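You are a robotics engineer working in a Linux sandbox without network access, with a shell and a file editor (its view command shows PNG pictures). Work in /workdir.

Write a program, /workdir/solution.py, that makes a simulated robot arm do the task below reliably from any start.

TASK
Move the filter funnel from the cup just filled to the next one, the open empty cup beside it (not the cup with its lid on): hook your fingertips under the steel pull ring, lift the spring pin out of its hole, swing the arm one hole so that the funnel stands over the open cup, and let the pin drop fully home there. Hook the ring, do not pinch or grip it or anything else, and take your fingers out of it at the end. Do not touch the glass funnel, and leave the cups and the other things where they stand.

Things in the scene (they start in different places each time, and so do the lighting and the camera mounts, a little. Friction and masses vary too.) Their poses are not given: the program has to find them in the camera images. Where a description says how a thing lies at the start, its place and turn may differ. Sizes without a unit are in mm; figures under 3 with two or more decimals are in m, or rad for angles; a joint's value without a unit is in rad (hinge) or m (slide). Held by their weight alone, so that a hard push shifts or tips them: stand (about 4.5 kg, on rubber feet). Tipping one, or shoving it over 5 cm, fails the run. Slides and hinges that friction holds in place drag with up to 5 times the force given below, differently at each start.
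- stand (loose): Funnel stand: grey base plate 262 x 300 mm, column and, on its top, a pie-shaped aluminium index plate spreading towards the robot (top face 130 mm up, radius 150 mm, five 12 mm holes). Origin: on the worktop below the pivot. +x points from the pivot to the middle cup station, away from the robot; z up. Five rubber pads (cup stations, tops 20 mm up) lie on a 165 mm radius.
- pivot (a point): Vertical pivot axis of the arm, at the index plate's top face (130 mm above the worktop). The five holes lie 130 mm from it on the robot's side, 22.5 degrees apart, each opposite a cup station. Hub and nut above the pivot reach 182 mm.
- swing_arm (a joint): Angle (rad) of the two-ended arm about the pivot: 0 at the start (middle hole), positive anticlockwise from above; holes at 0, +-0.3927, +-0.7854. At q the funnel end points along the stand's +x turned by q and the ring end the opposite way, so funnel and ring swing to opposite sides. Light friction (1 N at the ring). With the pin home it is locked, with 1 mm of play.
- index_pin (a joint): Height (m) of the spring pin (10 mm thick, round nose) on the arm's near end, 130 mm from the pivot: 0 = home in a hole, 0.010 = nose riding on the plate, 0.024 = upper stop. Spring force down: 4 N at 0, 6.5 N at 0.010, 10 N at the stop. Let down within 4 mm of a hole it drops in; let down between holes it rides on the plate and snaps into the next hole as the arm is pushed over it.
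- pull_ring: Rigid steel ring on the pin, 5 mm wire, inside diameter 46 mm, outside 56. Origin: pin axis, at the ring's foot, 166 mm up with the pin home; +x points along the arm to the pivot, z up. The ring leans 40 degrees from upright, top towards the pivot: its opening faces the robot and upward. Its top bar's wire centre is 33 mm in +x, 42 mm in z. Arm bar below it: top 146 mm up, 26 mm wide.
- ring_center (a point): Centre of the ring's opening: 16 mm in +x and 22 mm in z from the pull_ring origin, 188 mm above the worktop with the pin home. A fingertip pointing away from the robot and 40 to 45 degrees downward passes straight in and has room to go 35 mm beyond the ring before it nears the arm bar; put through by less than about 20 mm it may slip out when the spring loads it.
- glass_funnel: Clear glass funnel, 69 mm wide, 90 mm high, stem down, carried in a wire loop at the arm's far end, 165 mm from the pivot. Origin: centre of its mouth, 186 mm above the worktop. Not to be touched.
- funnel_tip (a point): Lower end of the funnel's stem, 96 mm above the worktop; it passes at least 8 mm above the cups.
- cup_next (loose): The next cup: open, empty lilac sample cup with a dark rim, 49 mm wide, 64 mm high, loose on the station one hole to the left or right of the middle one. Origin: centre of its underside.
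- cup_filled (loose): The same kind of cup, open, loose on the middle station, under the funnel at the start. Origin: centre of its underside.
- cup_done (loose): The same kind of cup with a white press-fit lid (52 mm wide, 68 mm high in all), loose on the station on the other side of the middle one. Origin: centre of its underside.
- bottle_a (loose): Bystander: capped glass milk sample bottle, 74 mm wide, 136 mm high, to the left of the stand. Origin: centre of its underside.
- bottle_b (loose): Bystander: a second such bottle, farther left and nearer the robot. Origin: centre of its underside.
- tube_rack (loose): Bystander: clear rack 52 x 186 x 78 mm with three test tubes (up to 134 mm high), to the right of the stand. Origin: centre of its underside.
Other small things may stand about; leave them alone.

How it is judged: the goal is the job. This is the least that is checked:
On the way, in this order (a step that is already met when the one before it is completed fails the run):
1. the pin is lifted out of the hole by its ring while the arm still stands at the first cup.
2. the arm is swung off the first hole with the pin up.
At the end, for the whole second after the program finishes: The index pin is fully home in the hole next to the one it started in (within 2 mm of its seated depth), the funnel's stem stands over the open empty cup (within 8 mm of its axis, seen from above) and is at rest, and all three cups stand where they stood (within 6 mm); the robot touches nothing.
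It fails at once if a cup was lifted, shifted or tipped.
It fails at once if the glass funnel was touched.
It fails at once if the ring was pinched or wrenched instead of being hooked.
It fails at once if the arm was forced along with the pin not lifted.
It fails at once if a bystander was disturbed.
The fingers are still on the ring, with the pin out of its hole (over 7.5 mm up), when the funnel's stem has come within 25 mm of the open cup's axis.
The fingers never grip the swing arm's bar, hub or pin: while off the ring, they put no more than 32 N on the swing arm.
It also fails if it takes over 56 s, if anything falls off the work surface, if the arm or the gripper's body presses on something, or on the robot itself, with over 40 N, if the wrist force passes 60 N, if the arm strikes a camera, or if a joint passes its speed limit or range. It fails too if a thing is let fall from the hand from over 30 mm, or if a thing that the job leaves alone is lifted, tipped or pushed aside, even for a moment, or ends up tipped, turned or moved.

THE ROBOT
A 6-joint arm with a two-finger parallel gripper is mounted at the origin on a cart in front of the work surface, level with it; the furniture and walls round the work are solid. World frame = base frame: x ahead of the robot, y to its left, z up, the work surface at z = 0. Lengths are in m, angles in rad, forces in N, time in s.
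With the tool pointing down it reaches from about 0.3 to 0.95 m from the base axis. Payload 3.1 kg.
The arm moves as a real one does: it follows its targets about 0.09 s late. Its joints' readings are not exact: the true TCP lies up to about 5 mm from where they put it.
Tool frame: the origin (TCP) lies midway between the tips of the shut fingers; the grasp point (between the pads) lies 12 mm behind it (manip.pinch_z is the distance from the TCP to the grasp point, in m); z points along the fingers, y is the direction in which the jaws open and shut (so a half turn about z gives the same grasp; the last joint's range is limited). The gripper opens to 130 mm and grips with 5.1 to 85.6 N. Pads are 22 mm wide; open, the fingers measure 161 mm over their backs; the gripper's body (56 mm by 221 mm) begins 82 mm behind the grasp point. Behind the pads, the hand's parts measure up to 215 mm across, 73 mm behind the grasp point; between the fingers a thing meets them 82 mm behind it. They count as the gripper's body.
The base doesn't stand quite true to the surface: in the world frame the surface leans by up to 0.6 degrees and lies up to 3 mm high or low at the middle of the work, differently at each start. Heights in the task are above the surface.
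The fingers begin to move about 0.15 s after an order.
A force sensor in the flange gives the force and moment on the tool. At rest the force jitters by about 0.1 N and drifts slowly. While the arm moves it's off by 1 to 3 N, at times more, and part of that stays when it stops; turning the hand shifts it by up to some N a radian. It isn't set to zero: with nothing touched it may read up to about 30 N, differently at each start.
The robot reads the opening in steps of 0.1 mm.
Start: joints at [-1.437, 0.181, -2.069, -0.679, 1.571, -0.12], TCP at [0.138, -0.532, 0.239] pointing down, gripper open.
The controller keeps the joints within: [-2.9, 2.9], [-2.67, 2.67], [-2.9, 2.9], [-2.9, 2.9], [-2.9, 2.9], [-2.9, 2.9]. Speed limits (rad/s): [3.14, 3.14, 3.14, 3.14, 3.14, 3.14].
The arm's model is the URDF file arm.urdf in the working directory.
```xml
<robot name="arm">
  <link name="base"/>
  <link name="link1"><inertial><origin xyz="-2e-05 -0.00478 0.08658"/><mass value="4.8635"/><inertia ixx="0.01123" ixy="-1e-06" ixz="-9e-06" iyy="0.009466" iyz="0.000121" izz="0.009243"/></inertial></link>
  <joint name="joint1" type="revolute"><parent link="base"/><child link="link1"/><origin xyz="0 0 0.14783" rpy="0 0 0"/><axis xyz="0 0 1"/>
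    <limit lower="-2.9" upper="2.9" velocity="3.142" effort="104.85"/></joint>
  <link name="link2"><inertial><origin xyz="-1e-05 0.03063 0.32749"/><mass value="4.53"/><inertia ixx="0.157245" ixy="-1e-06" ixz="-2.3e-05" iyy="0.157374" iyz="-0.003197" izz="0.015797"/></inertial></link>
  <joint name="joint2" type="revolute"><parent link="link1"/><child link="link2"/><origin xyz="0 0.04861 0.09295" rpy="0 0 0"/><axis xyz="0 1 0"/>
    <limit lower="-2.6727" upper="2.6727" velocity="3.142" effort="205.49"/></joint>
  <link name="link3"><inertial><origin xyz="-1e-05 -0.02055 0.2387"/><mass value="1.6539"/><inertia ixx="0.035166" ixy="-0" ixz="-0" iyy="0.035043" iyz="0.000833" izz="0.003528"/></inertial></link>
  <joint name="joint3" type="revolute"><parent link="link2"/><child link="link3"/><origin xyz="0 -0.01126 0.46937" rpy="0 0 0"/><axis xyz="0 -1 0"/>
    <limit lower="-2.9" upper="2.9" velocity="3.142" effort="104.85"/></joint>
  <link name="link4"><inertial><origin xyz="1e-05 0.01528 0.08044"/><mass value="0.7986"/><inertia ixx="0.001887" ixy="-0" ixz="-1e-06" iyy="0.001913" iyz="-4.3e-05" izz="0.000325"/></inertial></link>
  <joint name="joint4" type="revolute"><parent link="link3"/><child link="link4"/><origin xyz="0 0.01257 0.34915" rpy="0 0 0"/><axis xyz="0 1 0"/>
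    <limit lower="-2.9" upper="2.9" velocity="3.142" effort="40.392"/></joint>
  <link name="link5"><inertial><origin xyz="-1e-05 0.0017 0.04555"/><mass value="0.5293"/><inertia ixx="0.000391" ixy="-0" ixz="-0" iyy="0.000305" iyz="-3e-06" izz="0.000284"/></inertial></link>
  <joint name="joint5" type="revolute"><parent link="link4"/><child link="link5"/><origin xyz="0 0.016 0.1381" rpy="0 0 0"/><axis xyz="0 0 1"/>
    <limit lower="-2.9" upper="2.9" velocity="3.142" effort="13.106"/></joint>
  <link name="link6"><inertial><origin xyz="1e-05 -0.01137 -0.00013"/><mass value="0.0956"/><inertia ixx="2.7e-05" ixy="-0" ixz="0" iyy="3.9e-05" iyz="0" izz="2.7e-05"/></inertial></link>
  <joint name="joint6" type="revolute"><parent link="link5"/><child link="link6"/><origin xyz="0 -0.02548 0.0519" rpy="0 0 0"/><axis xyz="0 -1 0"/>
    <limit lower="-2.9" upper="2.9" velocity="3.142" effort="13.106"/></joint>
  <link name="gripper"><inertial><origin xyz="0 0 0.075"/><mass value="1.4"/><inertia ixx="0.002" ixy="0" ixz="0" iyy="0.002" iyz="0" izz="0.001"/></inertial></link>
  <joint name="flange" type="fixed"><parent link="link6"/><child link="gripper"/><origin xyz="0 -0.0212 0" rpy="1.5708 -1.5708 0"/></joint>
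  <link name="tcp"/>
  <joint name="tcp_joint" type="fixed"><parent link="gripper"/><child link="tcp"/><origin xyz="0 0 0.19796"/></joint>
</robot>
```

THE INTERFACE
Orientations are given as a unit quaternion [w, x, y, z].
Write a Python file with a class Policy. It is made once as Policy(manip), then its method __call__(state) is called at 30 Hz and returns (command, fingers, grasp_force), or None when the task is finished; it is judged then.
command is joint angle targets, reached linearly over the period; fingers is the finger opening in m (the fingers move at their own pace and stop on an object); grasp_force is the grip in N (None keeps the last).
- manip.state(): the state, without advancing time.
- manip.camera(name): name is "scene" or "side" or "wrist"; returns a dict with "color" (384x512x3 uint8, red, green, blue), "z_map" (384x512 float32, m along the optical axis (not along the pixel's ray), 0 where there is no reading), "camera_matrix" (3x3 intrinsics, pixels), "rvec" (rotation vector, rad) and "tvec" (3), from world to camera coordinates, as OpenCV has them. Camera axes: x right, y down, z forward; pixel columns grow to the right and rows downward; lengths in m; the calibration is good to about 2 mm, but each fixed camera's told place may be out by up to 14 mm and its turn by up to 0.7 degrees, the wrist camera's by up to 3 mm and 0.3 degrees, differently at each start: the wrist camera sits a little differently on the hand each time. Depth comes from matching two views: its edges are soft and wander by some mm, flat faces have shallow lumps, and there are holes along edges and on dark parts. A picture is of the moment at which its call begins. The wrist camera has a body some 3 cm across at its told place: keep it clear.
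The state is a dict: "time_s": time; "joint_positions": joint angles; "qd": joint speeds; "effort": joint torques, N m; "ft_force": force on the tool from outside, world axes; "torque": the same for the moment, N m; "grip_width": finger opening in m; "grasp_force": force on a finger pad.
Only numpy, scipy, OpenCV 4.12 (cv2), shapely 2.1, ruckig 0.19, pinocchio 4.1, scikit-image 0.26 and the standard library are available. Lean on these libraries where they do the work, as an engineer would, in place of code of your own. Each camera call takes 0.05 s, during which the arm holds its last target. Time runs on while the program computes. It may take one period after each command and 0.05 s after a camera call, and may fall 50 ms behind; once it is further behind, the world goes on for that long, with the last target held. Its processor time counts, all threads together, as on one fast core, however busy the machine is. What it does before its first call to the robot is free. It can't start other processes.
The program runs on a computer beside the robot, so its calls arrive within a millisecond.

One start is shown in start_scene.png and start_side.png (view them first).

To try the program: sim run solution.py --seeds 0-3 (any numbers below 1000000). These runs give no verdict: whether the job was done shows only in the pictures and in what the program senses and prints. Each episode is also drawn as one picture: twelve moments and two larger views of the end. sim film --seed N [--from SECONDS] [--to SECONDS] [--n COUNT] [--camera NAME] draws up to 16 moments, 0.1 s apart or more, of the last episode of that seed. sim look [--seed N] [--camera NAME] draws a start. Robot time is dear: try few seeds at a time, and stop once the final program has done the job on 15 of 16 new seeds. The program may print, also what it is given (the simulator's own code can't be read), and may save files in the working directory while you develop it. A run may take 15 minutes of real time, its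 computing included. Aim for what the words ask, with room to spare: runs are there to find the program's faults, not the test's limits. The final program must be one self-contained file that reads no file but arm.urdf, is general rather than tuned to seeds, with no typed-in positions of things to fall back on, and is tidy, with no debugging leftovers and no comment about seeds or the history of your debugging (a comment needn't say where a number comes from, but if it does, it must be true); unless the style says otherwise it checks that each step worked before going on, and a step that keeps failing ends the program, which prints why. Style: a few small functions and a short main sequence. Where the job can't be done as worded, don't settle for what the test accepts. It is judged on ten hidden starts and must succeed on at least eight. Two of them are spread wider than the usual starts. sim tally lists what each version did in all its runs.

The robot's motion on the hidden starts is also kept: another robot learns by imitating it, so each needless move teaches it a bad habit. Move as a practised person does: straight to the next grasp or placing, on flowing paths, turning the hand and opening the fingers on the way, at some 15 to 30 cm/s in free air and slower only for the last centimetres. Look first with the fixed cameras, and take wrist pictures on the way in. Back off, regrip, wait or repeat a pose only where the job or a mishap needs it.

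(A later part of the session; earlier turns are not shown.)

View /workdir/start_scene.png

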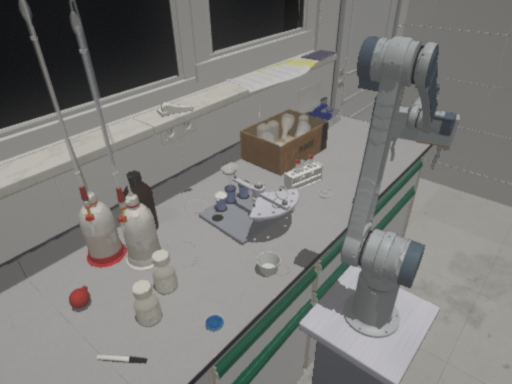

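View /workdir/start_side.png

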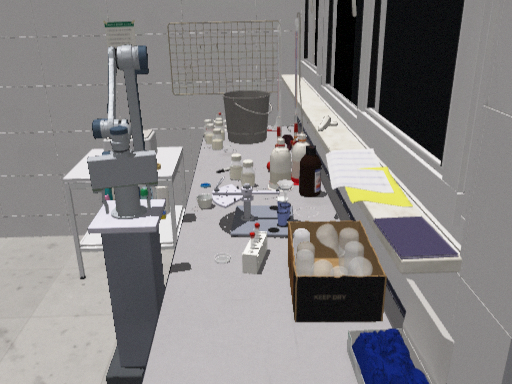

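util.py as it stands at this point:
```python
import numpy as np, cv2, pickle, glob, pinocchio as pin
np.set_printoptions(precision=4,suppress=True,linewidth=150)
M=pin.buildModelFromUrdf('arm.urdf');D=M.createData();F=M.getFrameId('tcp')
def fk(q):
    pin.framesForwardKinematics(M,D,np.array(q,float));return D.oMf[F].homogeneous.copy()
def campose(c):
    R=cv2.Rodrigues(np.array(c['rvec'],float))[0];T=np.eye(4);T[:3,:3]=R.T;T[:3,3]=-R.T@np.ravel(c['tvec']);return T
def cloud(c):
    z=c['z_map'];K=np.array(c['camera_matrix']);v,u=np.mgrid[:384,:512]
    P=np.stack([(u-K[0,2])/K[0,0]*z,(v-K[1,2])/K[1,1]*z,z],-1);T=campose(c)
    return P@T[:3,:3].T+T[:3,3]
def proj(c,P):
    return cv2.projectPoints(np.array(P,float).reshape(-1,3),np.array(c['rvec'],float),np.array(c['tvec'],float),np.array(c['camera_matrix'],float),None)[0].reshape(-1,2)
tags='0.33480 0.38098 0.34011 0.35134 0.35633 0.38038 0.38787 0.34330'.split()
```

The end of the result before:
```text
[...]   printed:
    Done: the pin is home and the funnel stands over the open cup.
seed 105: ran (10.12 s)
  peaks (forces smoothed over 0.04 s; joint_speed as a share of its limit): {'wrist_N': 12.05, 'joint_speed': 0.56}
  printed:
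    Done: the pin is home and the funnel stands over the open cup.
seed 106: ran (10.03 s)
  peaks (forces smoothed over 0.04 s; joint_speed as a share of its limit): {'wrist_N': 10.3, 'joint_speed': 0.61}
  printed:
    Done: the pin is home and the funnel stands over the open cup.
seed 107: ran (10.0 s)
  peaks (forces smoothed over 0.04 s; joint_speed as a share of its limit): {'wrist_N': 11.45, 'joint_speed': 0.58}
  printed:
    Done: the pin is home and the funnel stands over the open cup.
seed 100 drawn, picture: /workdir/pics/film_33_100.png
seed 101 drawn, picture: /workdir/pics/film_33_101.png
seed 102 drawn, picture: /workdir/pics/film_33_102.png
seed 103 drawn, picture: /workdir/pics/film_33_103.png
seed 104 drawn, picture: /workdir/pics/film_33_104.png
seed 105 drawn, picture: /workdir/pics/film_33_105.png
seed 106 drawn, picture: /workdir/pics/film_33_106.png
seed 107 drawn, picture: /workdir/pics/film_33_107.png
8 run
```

```bash
cd /workdir; sim run solution.py --seeds 108-115 | grep -v drawn; python3 - <<'E'
import cv2,glob,numpy as np
T=[]
for n in range(100,116):
    im=cv2.imread(glob.glob(f'pics/film_*_{n}.png')[0])
    t=np.hstack([cv2.resize(im[735:1000,90:510],(317,200)),cv2.resize(im[530:630,1000:1100],(200,200),interpolation=cv2.INTER_CUBIC)]);cv2.putText(t,str(n),(2,14),0,.5,(0,255,255));T.append(t)
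T+=[T[0]*0]*2
cv2.imwrite('a.png',np.vstack([np.hstack(T[i:i+3]) for i in range(0,18,3)]))
E
sim tally; cat solution.py
```

View /workdir/a.png

```text
seed 108: ran (9.92 s, 0.06 s of it while the program computed)
  peaks (forces smoothed over 0.04 s; joint_speed as a share of its limit): {'wrist_N': 10.29, 'joint_speed': 0.59}
  printed:
    Done: the pin is home and the funnel stands over the open cup.
seed 109: ran (10.05 s, 0.05 s of it while the program computed)
  peaks (forces smoothed over 0.04 s; joint_speed as a share of its limit): {'wrist_N': 11.96, 'joint_speed': 0.46}
  printed:
    Done: the pin is home and the funnel stands over the open cup.
seed 110: ran (9.8 s)
  peaks (forces smoothed over 0.04 s; joint_speed as a share of its limit): {'wrist_N': 10.5, 'joint_speed': 0.59}
  printed:
    Done: the pin is home and the funnel stands over the open cup.
seed 111: ran (4.58 s)
  peaks (forces smoothed over 0.04 s; joint_speed as a share of its limit): {'wrist_N': 2.25, 'joint_speed': 0.57}
  printed:
    Stopped: the open cup cannot be told from the lidded one.
seed 112: ran (9.82 s, 0.05 s of it while the program computed)
  peaks (forces smoothed over 0.04 s; joint_speed as a share of its limit): {'wrist_N': 11.15, 'joint_speed': 0.52}
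  printed:
    Done: the pin is home and the funnel stands over the open cup.
seed 113: ran (10.18 s, 0.05 s of it while the program computed)
  peaks (forces smoothed over 0.04 s; joint_speed as a share of its limit): {'wrist_N': 10.21, 'joint_speed': 0.59}
  printed:
    Done: the pin is home and the funnel stands over the open cup.
seed 114: ran (9.97 s)
  peaks (forces smoothed over 0.04 s; joint_speed as a share of its limit): {'wrist_N': 10.41, 'joint_speed': 0.59}
  printed:
    Done: the pin is home and the funnel stands over the open cup.
seed 115: ran (10.03 s)
  peaks (forces smoothed over 0.04 s; joint_speed as a share of its limit): {'wrist_N': 10.72, 'joint_speed': 0.59}
  printed:
    Done: the pin is home and the funnel stands over the open cup.
8 run
version 1, probe.py: 8 runs, on seeds 0-7; peak wrist force 0 N, highest fall 0 mm, largest shift of a thing to be left alone 0 mm
version 2, probe2.py: 3 runs, on seeds 1-2,7; peak wrist force 3 N, highest fall 0 mm, largest shift of a thing to be left alone 0 mm
version 3, dbg.py: 2 runs, on seeds 1-2; peak wrist force 11 N, highest fall 0 mm, largest shift of a thing to be left alone 0 mm
version 4, dbg.py: 4 runs, on seeds 2-5; peak wrist force 12 N, highest fall 0 mm, largest shift of a thing to be left alone 0 mm
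version 5, dbg.py: 4 runs, on seeds 7-10; peak wrist force 12 N, highest fall 0 mm, largest shift of a thing to be left alone 0 mm
version 6, fault.py: 1 runs, on seeds 6; peak wrist force 11 N, highest fall 0 mm, largest shift of a thing to be left alone 0 mm
version 7, fault.py: 2 runs, on seeds 0-1; peak wrist force 12 N, highest fall 0 mm, largest shift of a thing to be left alone 0 mm
version 8, fault.py: 1 runs, on seeds 1; peak wrist force 12 N, highest fall 0 mm, largest shift of a thing to be left alone 0 mm
version 9, solution.py as it stands: 16 runs, on seeds 100-115; peak wrist force 12 N, highest fall 0 mm, largest shift of a thing to be left alone 0 mm
"""Index the funnel arm to the open cup: hook the ring, lift the pin, swing one hole, let it drop.

The hand's place is written [x, y, z, yaw, lift, depth]: the stand's origin, the swing arm's
heading, the hand's rise above the ring's home position and how far the tips are through the ring.
"""
from collections import namedtuple

import cv2
import numpy as np
import pinocchio as pin
from scipy.interpolate import CubicHermiteSpline
from scipy.ndimage import map_coordinates
from scipy.optimize import least_squares

DT = 1 / 30
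YAW, LIFT, DEPTH = 3, 4, 5

HOLE_STEP = np.pi / 8
HOLE_RADIUS = 0.130
PLATE_RADIUS, PLATE_TOP = 0.150, 0.130
CUP_RADIUS, CUP_TOP = 0.165, 0.086
RING_CENTRE = np.array([-0.114, 0.0, 0.188])
RING_RADIUS, RING_LEAN = 0.0255, np.radians(40)
BAR_AHEAD = 0.017     # from the ring's centre to its top bar, towards the pivot

LOOK_DEPTH, HOOK_DEPTH, CLEAR_DEPTH = -0.08, 0.031, -0.04
AIM_HIGH = 0.003      # the fingers enter this far above the ring's centre
SLACK = 0.011         # the hand rises this far before the fingers meet the ring
PIN_UP = 0.017        # midway between clearing the plate and the upper stop
FINGER_FACE = 0.009   # tool x of the fingers' side that faces the wrist camera
SWING_LEAD = 0.02     # the ring trails the fingers by about this angle
BOW = np.array([0.03, -0.04, 0.08])  # arcs the approach clear of the shoulder and the stand
# So near the base the fingers can only point outwards with the wrist flipped (joint 5 negative).
FLIPPED_WRIST = np.array([0.0, 0.0, -2.0, 1.8, -np.pi / 2, 0.0])

MODEL = pin.buildModelFromUrdf("arm.urdf")
DATA = MODEL.createData()
TCP = MODEL.getFrameId("tcp")
cv2.setNumThreads(1)

View = namedtuple("View", "shot stand angle pin_height")


class StepFailed(Exception):
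    """A step's check did not pass; the message says why."""


# Kinematics

def frame(x, y, z, yaw=0.0, pitch=0.0):
    return pin.SE3(pin.rpy.rpyToMatrix(0.0, pitch, yaw), np.array([x, y, z], float))


def transform(pose, points):
    return points @ pose.rotation.T + pose.translation


def hand_pose(place):
    """Tool pose square to the ring's opening, jaws level, camera underneath.

    Where the ring faces far away from the base, the hand goes a little askew to keep joint 4 in range.
    """
    turn = place[YAW] - np.arctan2(place[1], place[0])
    skew = np.clip(np.clip(turn, -0.8, 0.8) - turn, -0.35, 0.35)
    under_bar = frame(*(RING_CENTRE + [BAR_AHEAD, 0, place[LIFT]]), skew)
    ring = under_bar * frame(-BAR_AHEAD, 0, 0, pitch=np.pi / 2 + RING_LEAN)
    return frame(*place[:4]) * ring * frame(-AIM_HIGH, 0, place[DEPTH])


def tcp_pose(q):
    pin.framesForwardKinematics(MODEL, DATA, q)
    return DATA.oMf[TCP].copy()


def solve_pose(pose, q):
    """Joint angles near q that put the tool at a pose."""
    for _ in range(60):
        error = pin.log6(tcp_pose(q).actInv(pose)).vector
        if np.linalg.norm(error) < 1e-5 and np.all(abs(q) < MODEL.upperPositionLimit - 0.02):
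            return q
        jacobian = pin.computeFrameJacobian(MODEL, DATA, q, TCP)
        step = np.linalg.lstsq(jacobian, error, rcond=1e-3)[0]
        q = q + step / max(1, abs(step).max() / 0.3)
    raise StepFailed("the ring is out of reach")


def solve_position(point, q):
    """Joint angles that put the TCP at a point, keeping the wrist joints of q."""
    for _ in range(4):
        jacobian = pin.computeFrameJacobian(MODEL, DATA, q, TCP, pin.LOCAL_WORLD_ALIGNED)
        q = q + np.r_[np.linalg.solve(jacobian[:3, :3], point - tcp_pose(q).translation), 0, 0, 0]
    return q


# Perception

def world_to_camera(shot):
    return pin.SE3(cv2.Rodrigues(shot["rvec"])[0], np.ravel(shot["tvec"]))


def cloud(shot, stride=1):
    v, u = stride * np.array(np.nonzero(shot["z_map"][::stride, ::stride]))
    rays = np.c_[u, v, np.ones(len(u))] @ np.linalg.inv(shot["camera_matrix"]).T
    return transform(world_to_camera(shot).inverse(), rays * shot["z_map"][v, u, None])


def sample(shot, grid):
    """Red level seen at a grid of world points, and how far behind each the seen surface lies."""
    p = (transform(world_to_camera(shot), grid) @ shot["camera_matrix"].T).astype(np.float32)
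    pixels = p[..., :2] / p[..., 2:]
    red = cv2.remap(shot["color"][..., 0].astype(np.float32), pixels, None, cv2.INTER_LINEAR)
    return red, cv2.remap(shot["z_map"], pixels, None, cv2.INTER_NEAREST) - p[..., 2]


def fit_plane(points, height, bands):
    """Frame of the nearly level plane near a height, fitted within ever narrower bands."""
    rows, plane = np.c_[points[:, :2], np.ones(len(points))], np.array([0, 0, height])
    for band in bands:
        near = abs(points[:, 2] - rows @ plane) < band
        if near.sum() < 100:
            raise StepFailed(f"no flat face is in view {height:.2f} m up")
        plane = np.linalg.lstsq(rows[near], points[near, 2], rcond=None)[0]
    return pin.SE3(pin.rpy.rpyToMatrix(plane[1], -plane[0], 0.0), plane * [0, 0, 1])


def raised_points(shot):
    """Where, seen from above, things stand as high over the worktop as the plate and swing arm."""
    p = cloud(shot)
    p = p[(p[:, 0] > 0.25) & (p[:, 0] < 0.99) & (abs(p[:, 1]) < 0.69)]
    plane = fit_plane(p[::10], 0.0, (0.04, 0.015, 0.006))
    height = transform(plane.inverse(), p)[:, 2]
    return p[(height > 0.115) & (height < 0.195), :2]


def find_stand(shots):
    """Rough [x, y, z, yaw] of the stand: match the outline of plate, hub, arm and funnel."""
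    cell, corner, half = 0.005, np.array([0.1, -0.7]), 44
    seen = np.zeros((180, 280), np.float32)
    for shot in shots:
        seen[tuple(np.rint((raised_points(shot) - corner) / cell).astype(int).T)] = 1
    seen = cv2.morphologyEx(seen, cv2.MORPH_CLOSE, np.ones((3, 3)))
    x, y = np.mgrid[-half:half + 1, -half:half + 1] * cell
    matches = []
    for yaw in np.radians(np.arange(-60, 61, 3)):
        w = (x + 1j * y) * np.exp(-1j * yaw)
        outline = ((abs(w) < PLATE_RADIUS) & (abs(np.angle(-w)) < 1.0) | (abs(w) < 0.025)
                   | (abs(w.imag) < 0.012) & (abs(w.real) < 0.14) | (abs(w - CUP_RADIUS) < 0.03))
        scores = cv2.matchTemplate(seen, outline.astype(np.float32), cv2.TM_CCOEFF_NORMED)
        _, score, _, (col, row) = cv2.minMaxLoc(scores)
        matches.append((score, *(corner + cell * np.array([row + half, col + half])), 0.0, yaw))
    score, *stand = max(matches)
    if score < 0.55:
        raise StepFailed("the fixed cameras do not show the stand")
    return np.array(stand)


def camera_error(points, tool):
    """Shift of the wrist camera's points from the truth, told by where it sees the shut fingers."""
    x, y, z = transform(tool.inverse(), points).T
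    face = (abs(x - FINGER_FACE) < 0.005) & (abs(y) < 0.025) & (z > -0.065) & (z < -0.045)
    if face.sum() < 50:
        raise StepFailed("the wrist camera does not show shut fingers")
    return tool.rotation @ [np.percentile(x[face], 65) - FINGER_FACE,
                            np.percentile(y[face], [5, 95]).mean(), 0]


def fit_plate(shot, points, guess):
    """Exact [x, y, z, yaw] of the stand, from the plate's face and the dents its holes make in depth."""
    p = transform(frame(*guess).inverse(), points)
    p = p[(np.hypot(p[:, 0], p[:, 1]) < HOLE_RADIUS) & (abs(p[:, 1]) < -p[:, 0])]
    face = frame(*guess) * fit_plane(p, PLATE_TOP, (0.015, 0.006, 0.003, 0.002))

    cell, corner = 0.001, np.array([-0.18, -0.14, 0])
    grid = corner + cell * np.dstack([*np.mgrid[:140, :280], np.zeros((140, 280))])
    _, behind = sample(shot, transform(face, grid))
    dent = np.where(abs(behind) < 0.015, (behind / 0.006).clip(0, 1), 0).astype(np.float32)
    disc = np.hypot(*np.mgrid[-9:10, -9:10]) < 6
    holes = cv2.filter2D(dent, -1, disc / disc.sum() - ~disc / (~disc).sum()).clip(0)

    # Search over the middle hole's shift and the plate's turn about it, coarsely and then finely.
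    best = np.zeros(3)
    for step in (0.002, 0.0003):
        tries = best + np.mgrid[-17:18, -17:18, -8:9].reshape(3, -1).T * [step, step, 10 * step]
        turns = np.exp(1j * tries[:, 2:])
        pivots = tries[:, :1] + 1j * tries[:, 1:2] + HOLE_RADIUS * (turns - 1)
        w = pivots - HOLE_RADIUS * turns * np.exp(1j * HOLE_STEP * np.arange(-2, 3))
        scores = map_coordinates(holes, [(w.real - corner[0]) / cell, (w.imag - corner[1]) / cell], order=1)
        winner = (scores ** 2).sum(axis=1).argmax()
        best, pivot = tries[winner], pivots[winner, 0]
    if (scores[winner] > 0.4).sum() < 3:
        raise StepFailed("the wrist camera does not show the plate's holes")
    at_pivot, at_pin = transform(face, np.array([[pivot.real, pivot.imag, 0], [-HOLE_RADIUS, 0, 0]]))
    return np.r_[at_pivot[:2], at_pin[2] - PLATE_TOP, guess[YAW] + best[2]]


def fit_ring(points, tool, stand, angle):
    """The swing arm's angle and the pin's height, from the ring seen near a given angle."""
    x, y, z = transform(tool.inverse(), points).T
    fingers = (abs(x) < 0.013) & (abs(y) < np.maximum(0.013, -0.45 * z)) & (z < 0.01)
    home = frame(0, 0, 0, angle) * frame(*RING_CENTRE, pitch=RING_LEAN)
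    p = transform(frame(*stand).inverse(), points[~fingers])
    p = transform(home.inverse(), p[p[:, 2] > 0.168])
    p = p[(abs(p[:, 0] + 0.005) < 0.018) & (np.linalg.norm(p, axis=1) < 0.055)]

    def off_wire(centre):
        d = p - centre
        return np.c_[0.5 * d[:, 0], np.hypot(d[:, 1], d[:, 2]) - RING_RADIUS].ravel()

    if len(p) < 40:
        raise StepFailed("the wrist camera does not show the ring")
    fits = [least_squares(off_wire, home.rotation.T @ [0, 0, height], loss="cauchy", f_scale=0.002)
            for height in (0.001, PIN_UP)]
    x, y, z = home.act(min(fits, key=lambda fit: fit.cost).x)
    return np.arctan2(-y, -x), z - RING_CENTRE[2]


def open_cup_angle(view):
    """Arm angle that serves the open cup: the other side cup shows its white lid."""
    patch = np.dstack([*np.mgrid[-6:7, -6:7] * 0.002, np.zeros((13, 13))]) + [CUP_RADIUS, 0, CUP_TOP]
    cups = []
    for angle in (-HOLE_STEP, HOLE_STEP):
        red, behind = sample(view.shot, transform(frame(*view.stand) * frame(0, 0, 0, angle), patch))
        if (behind > -0.04).sum() < 15:
            raise StepFailed("a side cup is hidden")
        cups.append((np.median(red[behind > -0.04]), angle))
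    (dark, angle), (bright, _) = sorted(cups)
    if bright < 1.25 * dark:
        raise StepFailed("the open cup cannot be told from the lidded one")
    return angle


def survey(shot, tool, stand, angle):
    """Measure stand, arm and pin in a wrist picture, given a rough stand pose and arm angle."""
    points = cloud(shot, 2)
    error = camera_error(points, tool)
    points = points - error
    shot = dict(shot, tvec=world_to_camera(shot).act(error))
    stand = fit_plate(shot, points, stand)
    return View(shot, stand, *fit_ring(points, tool, stand, angle))


# Motion: each step is a generator of joint targets, one per period.

class Policy:
    def __init__(self, manip):
        self.manip = manip
        self.state = self.q = self.stand = self.place = self.rate = None
        self.steps = self.run()

    def __call__(self, state):
        self.state = state
        try:
            self.q = next(self.steps)
        except StopIteration:
            return None
        except StepFailed as why:
            print(f"Stopped: {why}.")
            return None
        return self.q, 0.0, 20.0

    def run(self):
        self.stand = find_stand([self.manip.camera(name) for name in ("scene", "side")])
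        yield from self.reach()
        view = self.look()
        target = view.angle + open_cup_angle(view)
        for _ in range(3):
            try:
                yield from self.hook(view)
                yield from self.lift()
                yield from self.swing(target)
                yield from self.move(LIFT, 0.0, 0.9)
            except StepFailed as why:
                print(f"Backing out: {why}.")
                yield from self.move(LIFT, 0.0, 0.9, max_force=40)
            yield from self.move(DEPTH, CLEAR_DEPTH, 0.8, max_force=40)
            view = self.look()
            if abs(view.angle - target) * HOLE_RADIUS < 0.004 and view.pin_height < 0.005:
                print("Done: the pin is home and the funnel stands over the open cup.")
                return
        raise StepFailed("the pin is not home at the open cup after three tries")

    def reach(self):
        """Sweep to the ring's approach line, turning the wrist, and arrive moving along it."""
        q = self.state["joint_positions"]
        self.place = np.r_[self.stand, 0.0, LOOK_DEPTH]
        self.rate = np.r_[np.zeros(5), 0.05]
        pose = hand_pose(self.place)
        start = np.r_[tcp_pose(q).translation, q[3:]]
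        end = np.r_[pose.translation, solve_pose(pose, FLIPPED_WRIST)[3:]]
        ticks = round(max(np.linalg.norm((end - start)[:3]) / 0.2, abs(end - start).max() / 1.2) / DT)
        arrival = np.r_[self.rate[DEPTH] * pose.rotation[:, 2], 0, 0, 0]
        path = CubicHermiteSpline([0, ticks * DT], [start, end], [np.zeros(6), arrival])
        for tick in range(1, ticks + 1):
            point, wrist = np.split(path(tick * DT), 2)
            q = solve_position(point + BOW * np.sin(np.pi * tick / ticks) ** 2, np.r_[q[:3], wrist])
            yield q

    def hook(self, view):
        """Pass the shut fingertips through the ring."""
        self.stand = view.stand
        goal = np.r_[view.stand + [0, 0, 0, view.angle], max(view.pin_height, 0.0), HOOK_DEPTH]
        yield from self.glide(goal, 1.2, max_force=10)

    def lift(self):
        """Raise the pin clear of the plate."""
        yield from self.move(LIFT, SLACK + PIN_UP, 0.9)
        yield from self.trim(LIFT, lambda view: PIN_UP - view.pin_height, 0.004, 0.010,
                             "the pin did not come up with the fingers")

    def swing(self, target):
        """Carry the ring round the pivot until the pin is over the target hole."""
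        heading = self.stand[YAW] + target
        yield from self.move(YAW, heading + np.sign(heading - self.place[YAW]) * SWING_LEAD, 1.3)
        yield from self.trim(YAW, lambda view: target - view.angle, 0.02, 0.1,
                             "the swing arm did not follow to the next hole")

    def trim(self, axis, shortfall, tolerance, most, complaint):
        """Check a move in a wrist picture and make up a small shortfall."""
        for _ in range(3):
            yield from [self.q] * 3  # the arm follows about three periods late
            error = shortfall(self.look())
            if abs(error) < tolerance:
                return
            if abs(error) > most:
                break
            yield from self.move(axis, self.place[axis] + error, 0.3)
        raise StepFailed(complaint)

    def look(self, retries=2):
        """Survey the stand with the wrist camera; a picture that cannot be read is taken again."""
        tool = tcp_pose(self.manip.state()["joint_positions"])
        try:
            return survey(self.manip.camera("wrist"), tool, self.stand, self.place[YAW] - self.stand[YAW])
        except StepFailed:
            if not retries:
                raise
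            return self.look(retries - 1)

    def move(self, axis, value, seconds, max_force=22):
        """Change one coordinate of the hand's place."""
        goal = self.place.copy()
        goal[axis] = value
        yield from self.glide(goal, seconds, max_force)

    def glide(self, goal, seconds, max_force):
        """Ease to a place, giving up if the wrist force changes by more than max_force."""
        force = self.state["ft_force"]
        path = CubicHermiteSpline([0, seconds], [self.place, goal], [self.rate, np.zeros(6)])
        self.rate = np.zeros(6)
        for place in path(np.linspace(DT, seconds, round(seconds / DT))):
            if np.linalg.norm(self.state["ft_force"] - force) > max_force:
                raise StepFailed("the hand met too much resistance")
            q = solve_pose(hand_pose(place), self.q)
            self.place = place
            yield q
```

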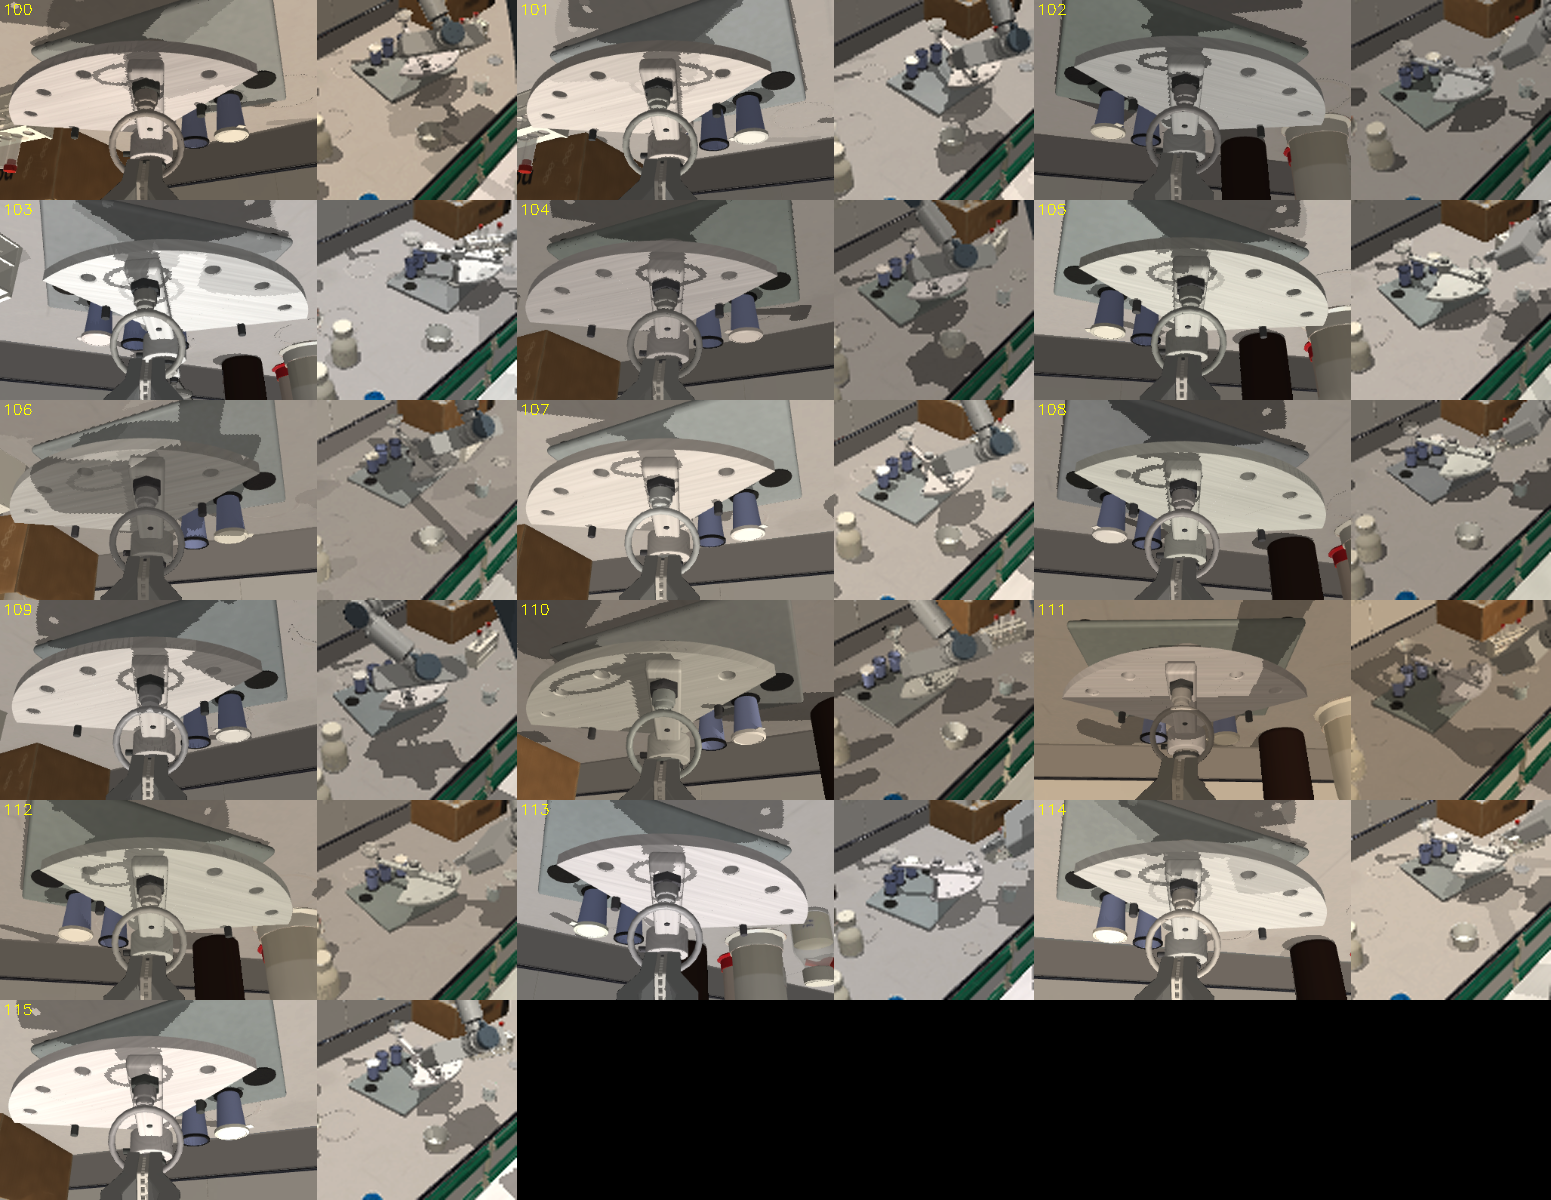

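```bash
cd /workdir; cp solution.py data/as_run.py; python3 - <<'E'
s=open('solution.py').read()
def r(a,b):
    global s
    assert s.count(a)==1,a
    s=s.replace(a,b)
r('"""Red level seen','"""Colour seen')
r('red = cv2.remap(shot["color"][..., 0].astype','colour = cv2.remap(shot["color"].astype')
r('return red, cv2','return colour, cv2')
r('the open cup: the other side cup shows its white lid."""','the open cup: it shows its lilac inside, the other a white lid."""')
r('red, behind = sample(view','colour, behind = sample(view')
r('''        cups.append((np.median(red[behind > -0.04]), angle))
    (dark, angle), (bright, _) = sorted(cups)
    if bright < 1.25 * dark:''','''        red, _, blue = colour[behind > -0.04].T + 1
        cups.append((np.median(blue / red), angle))
    (white, _), (lilac, angle) = sorted(cups)
    if lilac < 1.15 * white:''')
open('cand.py','w').write(s)
E
cat > t3.py <<'E'
from util import *
import cand as n, solution as o, sys
def tr(fr,ev,arg):
    if ev=='return' and fr.f_code.co_name=='open_cup_angle': print('ratio %.2f'%(fr.f_locals['lilac']/fr.f_locals['white']),end=' ')
for f in sorted(glob.glob('data/r_*')):
    sh,tool,st,a=pickle.load(open(f,'rb'))['shots'][0];v=n.survey(sh,pin.SE3(tool),st,a)
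    sys.setprofile(tr);x=n.open_cup_angle(v);sys.setprofile(None);print(f,x==o.open_cup_angle(v))
im=cv2.imread(glob.glob('pics/film_*_111.png')[0]).astype(float)
for name,(u,v) in (('open',(1147,737)),('lid',(1227,737))):
    u=int(90+(u-1034)*420/317);v=int(735+(v-600)*265/200);p=im[v-2:v+3,u-5:u+6].reshape(-1,3);print('111',name,np.median(p,0)[::-1],np.median(p[:,0]/p[:,2]))
E
python3 t3.py
```

```text
ratio 1.50 data/r_0.33480.pkl True
ratio 1.50 data/r_0.34011.pkl True
ratio 1.38 data/r_0.34191.pkl True
ratio 1.33 data/r_0.34330.pkl True
ratio 1.54 data/r_0.34765.pkl True
ratio 1.52 data/r_0.35134.pkl True
ratio 1.45 data/r_0.35442.pkl True
ratio 1.32 data/r_0.35633.pkl True
ratio 1.21 data/r_0.38038.pkl True
ratio 1.42 data/r_0.38098.pkl True
ratio 1.50 data/r_0.38787.pkl True
111 open [73. 73. 80.] 1.1216216216216217
111 lid [137. 123. 102.] 0.7445255474452555
```

```bash
cd /workdir; python3 - <<'E'
import cv2,glob,numpy as np
im=cv2.imread(glob.glob('pics/film_*_111.png')[0]);cv2.imwrite('a.png',cv2.resize(np.clip(im[870:950,215:385]*1.6,0,255).astype(np.uint8),None,fx=8,fy=8,interpolation=cv2.INTER_NEAREST))
np.set_printoptions(linewidth=200,precision=2)
for u in (238,336):
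    p=im[914:921,u:u+22].astype(float);print(p[...,2].astype(int));print(np.median(p[...,0]/p[...,2],0))
E
```

View /workdir/a.png

```text
[[ 32  46  62  65  77  87  94  94  91  88  84  79  74 139 113 115 112  56  54  28  30  29]
 [ 73  74  75  76  77  87  94  94  91  87  83  79  73 139 139 138 136 134 134 107 104  53]
 [ 73  74  75  76  76  88  94  93  91  87  83  78  71 139 139 138 136 135 134 132 130 127]
 [ 73  74  75  76  77  88  94  93  91  86  82  78  72 139 139 138 136 135 134 131 130 127]
 [ 73  74  76  76  76  86  97  96  92  86  82  78  74 119 139 138 137 134 134 131 130 127]
 [ 73  74  75  76  77  85  97  96  92  87  82  79  75 102 139 138 136 134 134 132 131 127]
 [ 74  75  75  76  77  81  96  96  93  89  83  80  76 104 139 138 136 134 133 132 131 127]]
[1.12 1.12 1.13 1.13 1.12 0.87 0.79 0.79 0.79 0.8  0.8  0.8  0.8  1.13 1.13 1.12 1.12 1.13 1.12 1.12 1.12 1.13]
[[144 143 143 142 141 141 140 140 139 138 138 137 136 136 135 134 134 133 132 133 128 120]
 [144 142 141 140 139 138 138 137 137 138 138 138 138 137 136 135 134 132 132 131 130 129]
 [137 137 137 137 137 137 137 137 137 137 137 137 137 137 137 137 137 137 137 134 129 129]
 [137 137 137 137 137 137 137 137 137 137 137 137 137 137 137 137 137 137 137 137 137 136]
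 [137 137 137 137 137 137 137 137 137 137 137 137 137 137 137 137 137 137 137 137 137 137]
 [137 137 137 137 137 137 137 137 137 137 137 137 137 137 137 137 137 137 137 137 137 137]
 [137 137 137 137 137 137 137 137 137 137 137 137 137 137 137 137 137 137 137 137 137 137]]
[0.74 0.74 0.74 0.74 0.74 0.74 0.74 0.74 0.74 0.74 0.74 0.74 0.74 0.74 0.74 0.74 0.74 0.74 0.74 0.74 0.74 0.74]
```

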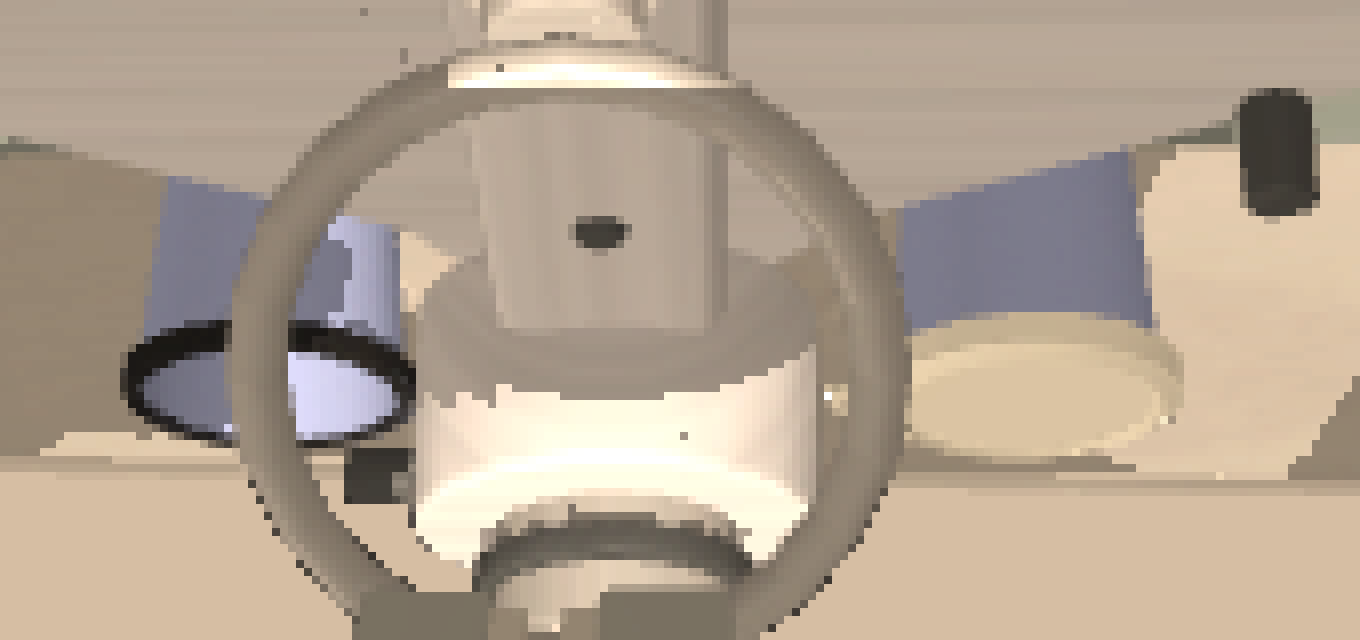

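```bash
cd /workdir; sed -i 's/np.mgrid\[-6:7, -6:7\] \* 0.002, np.zeros((13, 13))/np.mgrid[-5:6, -8:9] * 0.002, np.zeros((11, 17))/; s/lilac < 1.15/lilac < 1.1/' cand.py; python3 t3.py | head -11; cp cand.py solution.py; diff data/as_run.py solution.py
python3 - <<'E'
import pickle,solution as s
L=pickle.load(open('data/r_0.34765.pkl','rb'));shots=iter(L['fixed']+[x[0] for x in L['shots']])
class M:
    def camera(_,n): return next(shots)
    def state(_): return st
p=s.Policy(M())
for i,(_,st,_) in enumerate(L['tr']):
    if p(st) is None: print('replay ended',i+1,len(L['tr']))
E
mkdir -p dev; mv base.py cand.py dbg.py f.py fault.py k*.py probe*.py sw*.py t*.py util.py v?.py a.png b.png w.png data dev/; ls
```

```text
ratio 1.50 data/r_0.33480.pkl True
ratio 1.50 data/r_0.34011.pkl True
ratio 1.37 data/r_0.34191.pkl True
ratio 1.34 data/r_0.34330.pkl True
ratio 1.54 data/r_0.34765.pkl True
ratio 1.52 data/r_0.35134.pkl True
ratio 1.45 data/r_0.35442.pkl True
ratio 1.31 data/r_0.35633.pkl True
ratio 1.21 data/r_0.38038.pkl True
ratio 1.42 data/r_0.38098.pkl True
ratio 1.51 data/r_0.38787.pkl True
108c108
<     """Red level seen at a grid of world points, and how far behind each the seen surface lies."""
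---
>     """Colour seen at a grid of world points, and how far behind each the seen surface lies."""
111,112c111,112
<     red = cv2.remap(shot["color"][..., 0].astype(np.float32), pixels, None, cv2.INTER_LINEAR)
<     return red, cv2.remap(shot["z_map"], pixels, None, cv2.INTER_NEAREST) - p[..., 2]
---
>     colour = cv2.remap(shot["color"].astype(np.float32), pixels, None, cv2.INTER_LINEAR)
>     return colour, cv2.remap(shot["z_map"], pixels, None, cv2.INTER_NEAREST) - p[..., 2]
218,219c218,219
<     """Arm angle that serves the open cup: the other side cup shows its white lid."""
<     patch = np.dstack([*np.mgrid[-6:7, -6:7] * 0.002, np.zeros((13, 13))]) + [CUP_RADIUS, 0, CUP_TOP]
---
>     """Arm angle that serves the open cup: it shows its lilac inside, the other a white lid."""
>     patch = np.dstack([*np.mgrid[-5:6, -8:9] * 0.002, np.zeros((11, 17))]) + [CUP_RADIUS, 0, CUP_TOP]
222c222
<         red, behind = sample(view.shot, transform(frame(*view.stand) * frame(0, 0, 0, angle), patch))
---
>         colour, behind = sample(view.shot, transform(frame(*view.stand) * frame(0, 0, 0, angle), patch))
225,227c225,228
<         cups.append((np.median(red[behind > -0.04]), angle))
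<     (dark, angle), (bright, _) = sorted(cups)
<     if bright < 1.25 * dark:
---
>         red, _, blue = colour[behind > -0.04].T + 1
>         cups.append((np.median(blue / red), angle))
>     (white, _), (lilac, angle) = sorted(cups)
>     if lilac < 1.1 * white:
Done: the pin is home and the funnel stands over the open cup.
replay ended 245 245
arm.urdf
dev
pics
solution.py
start_scene.png
start_side.png
```

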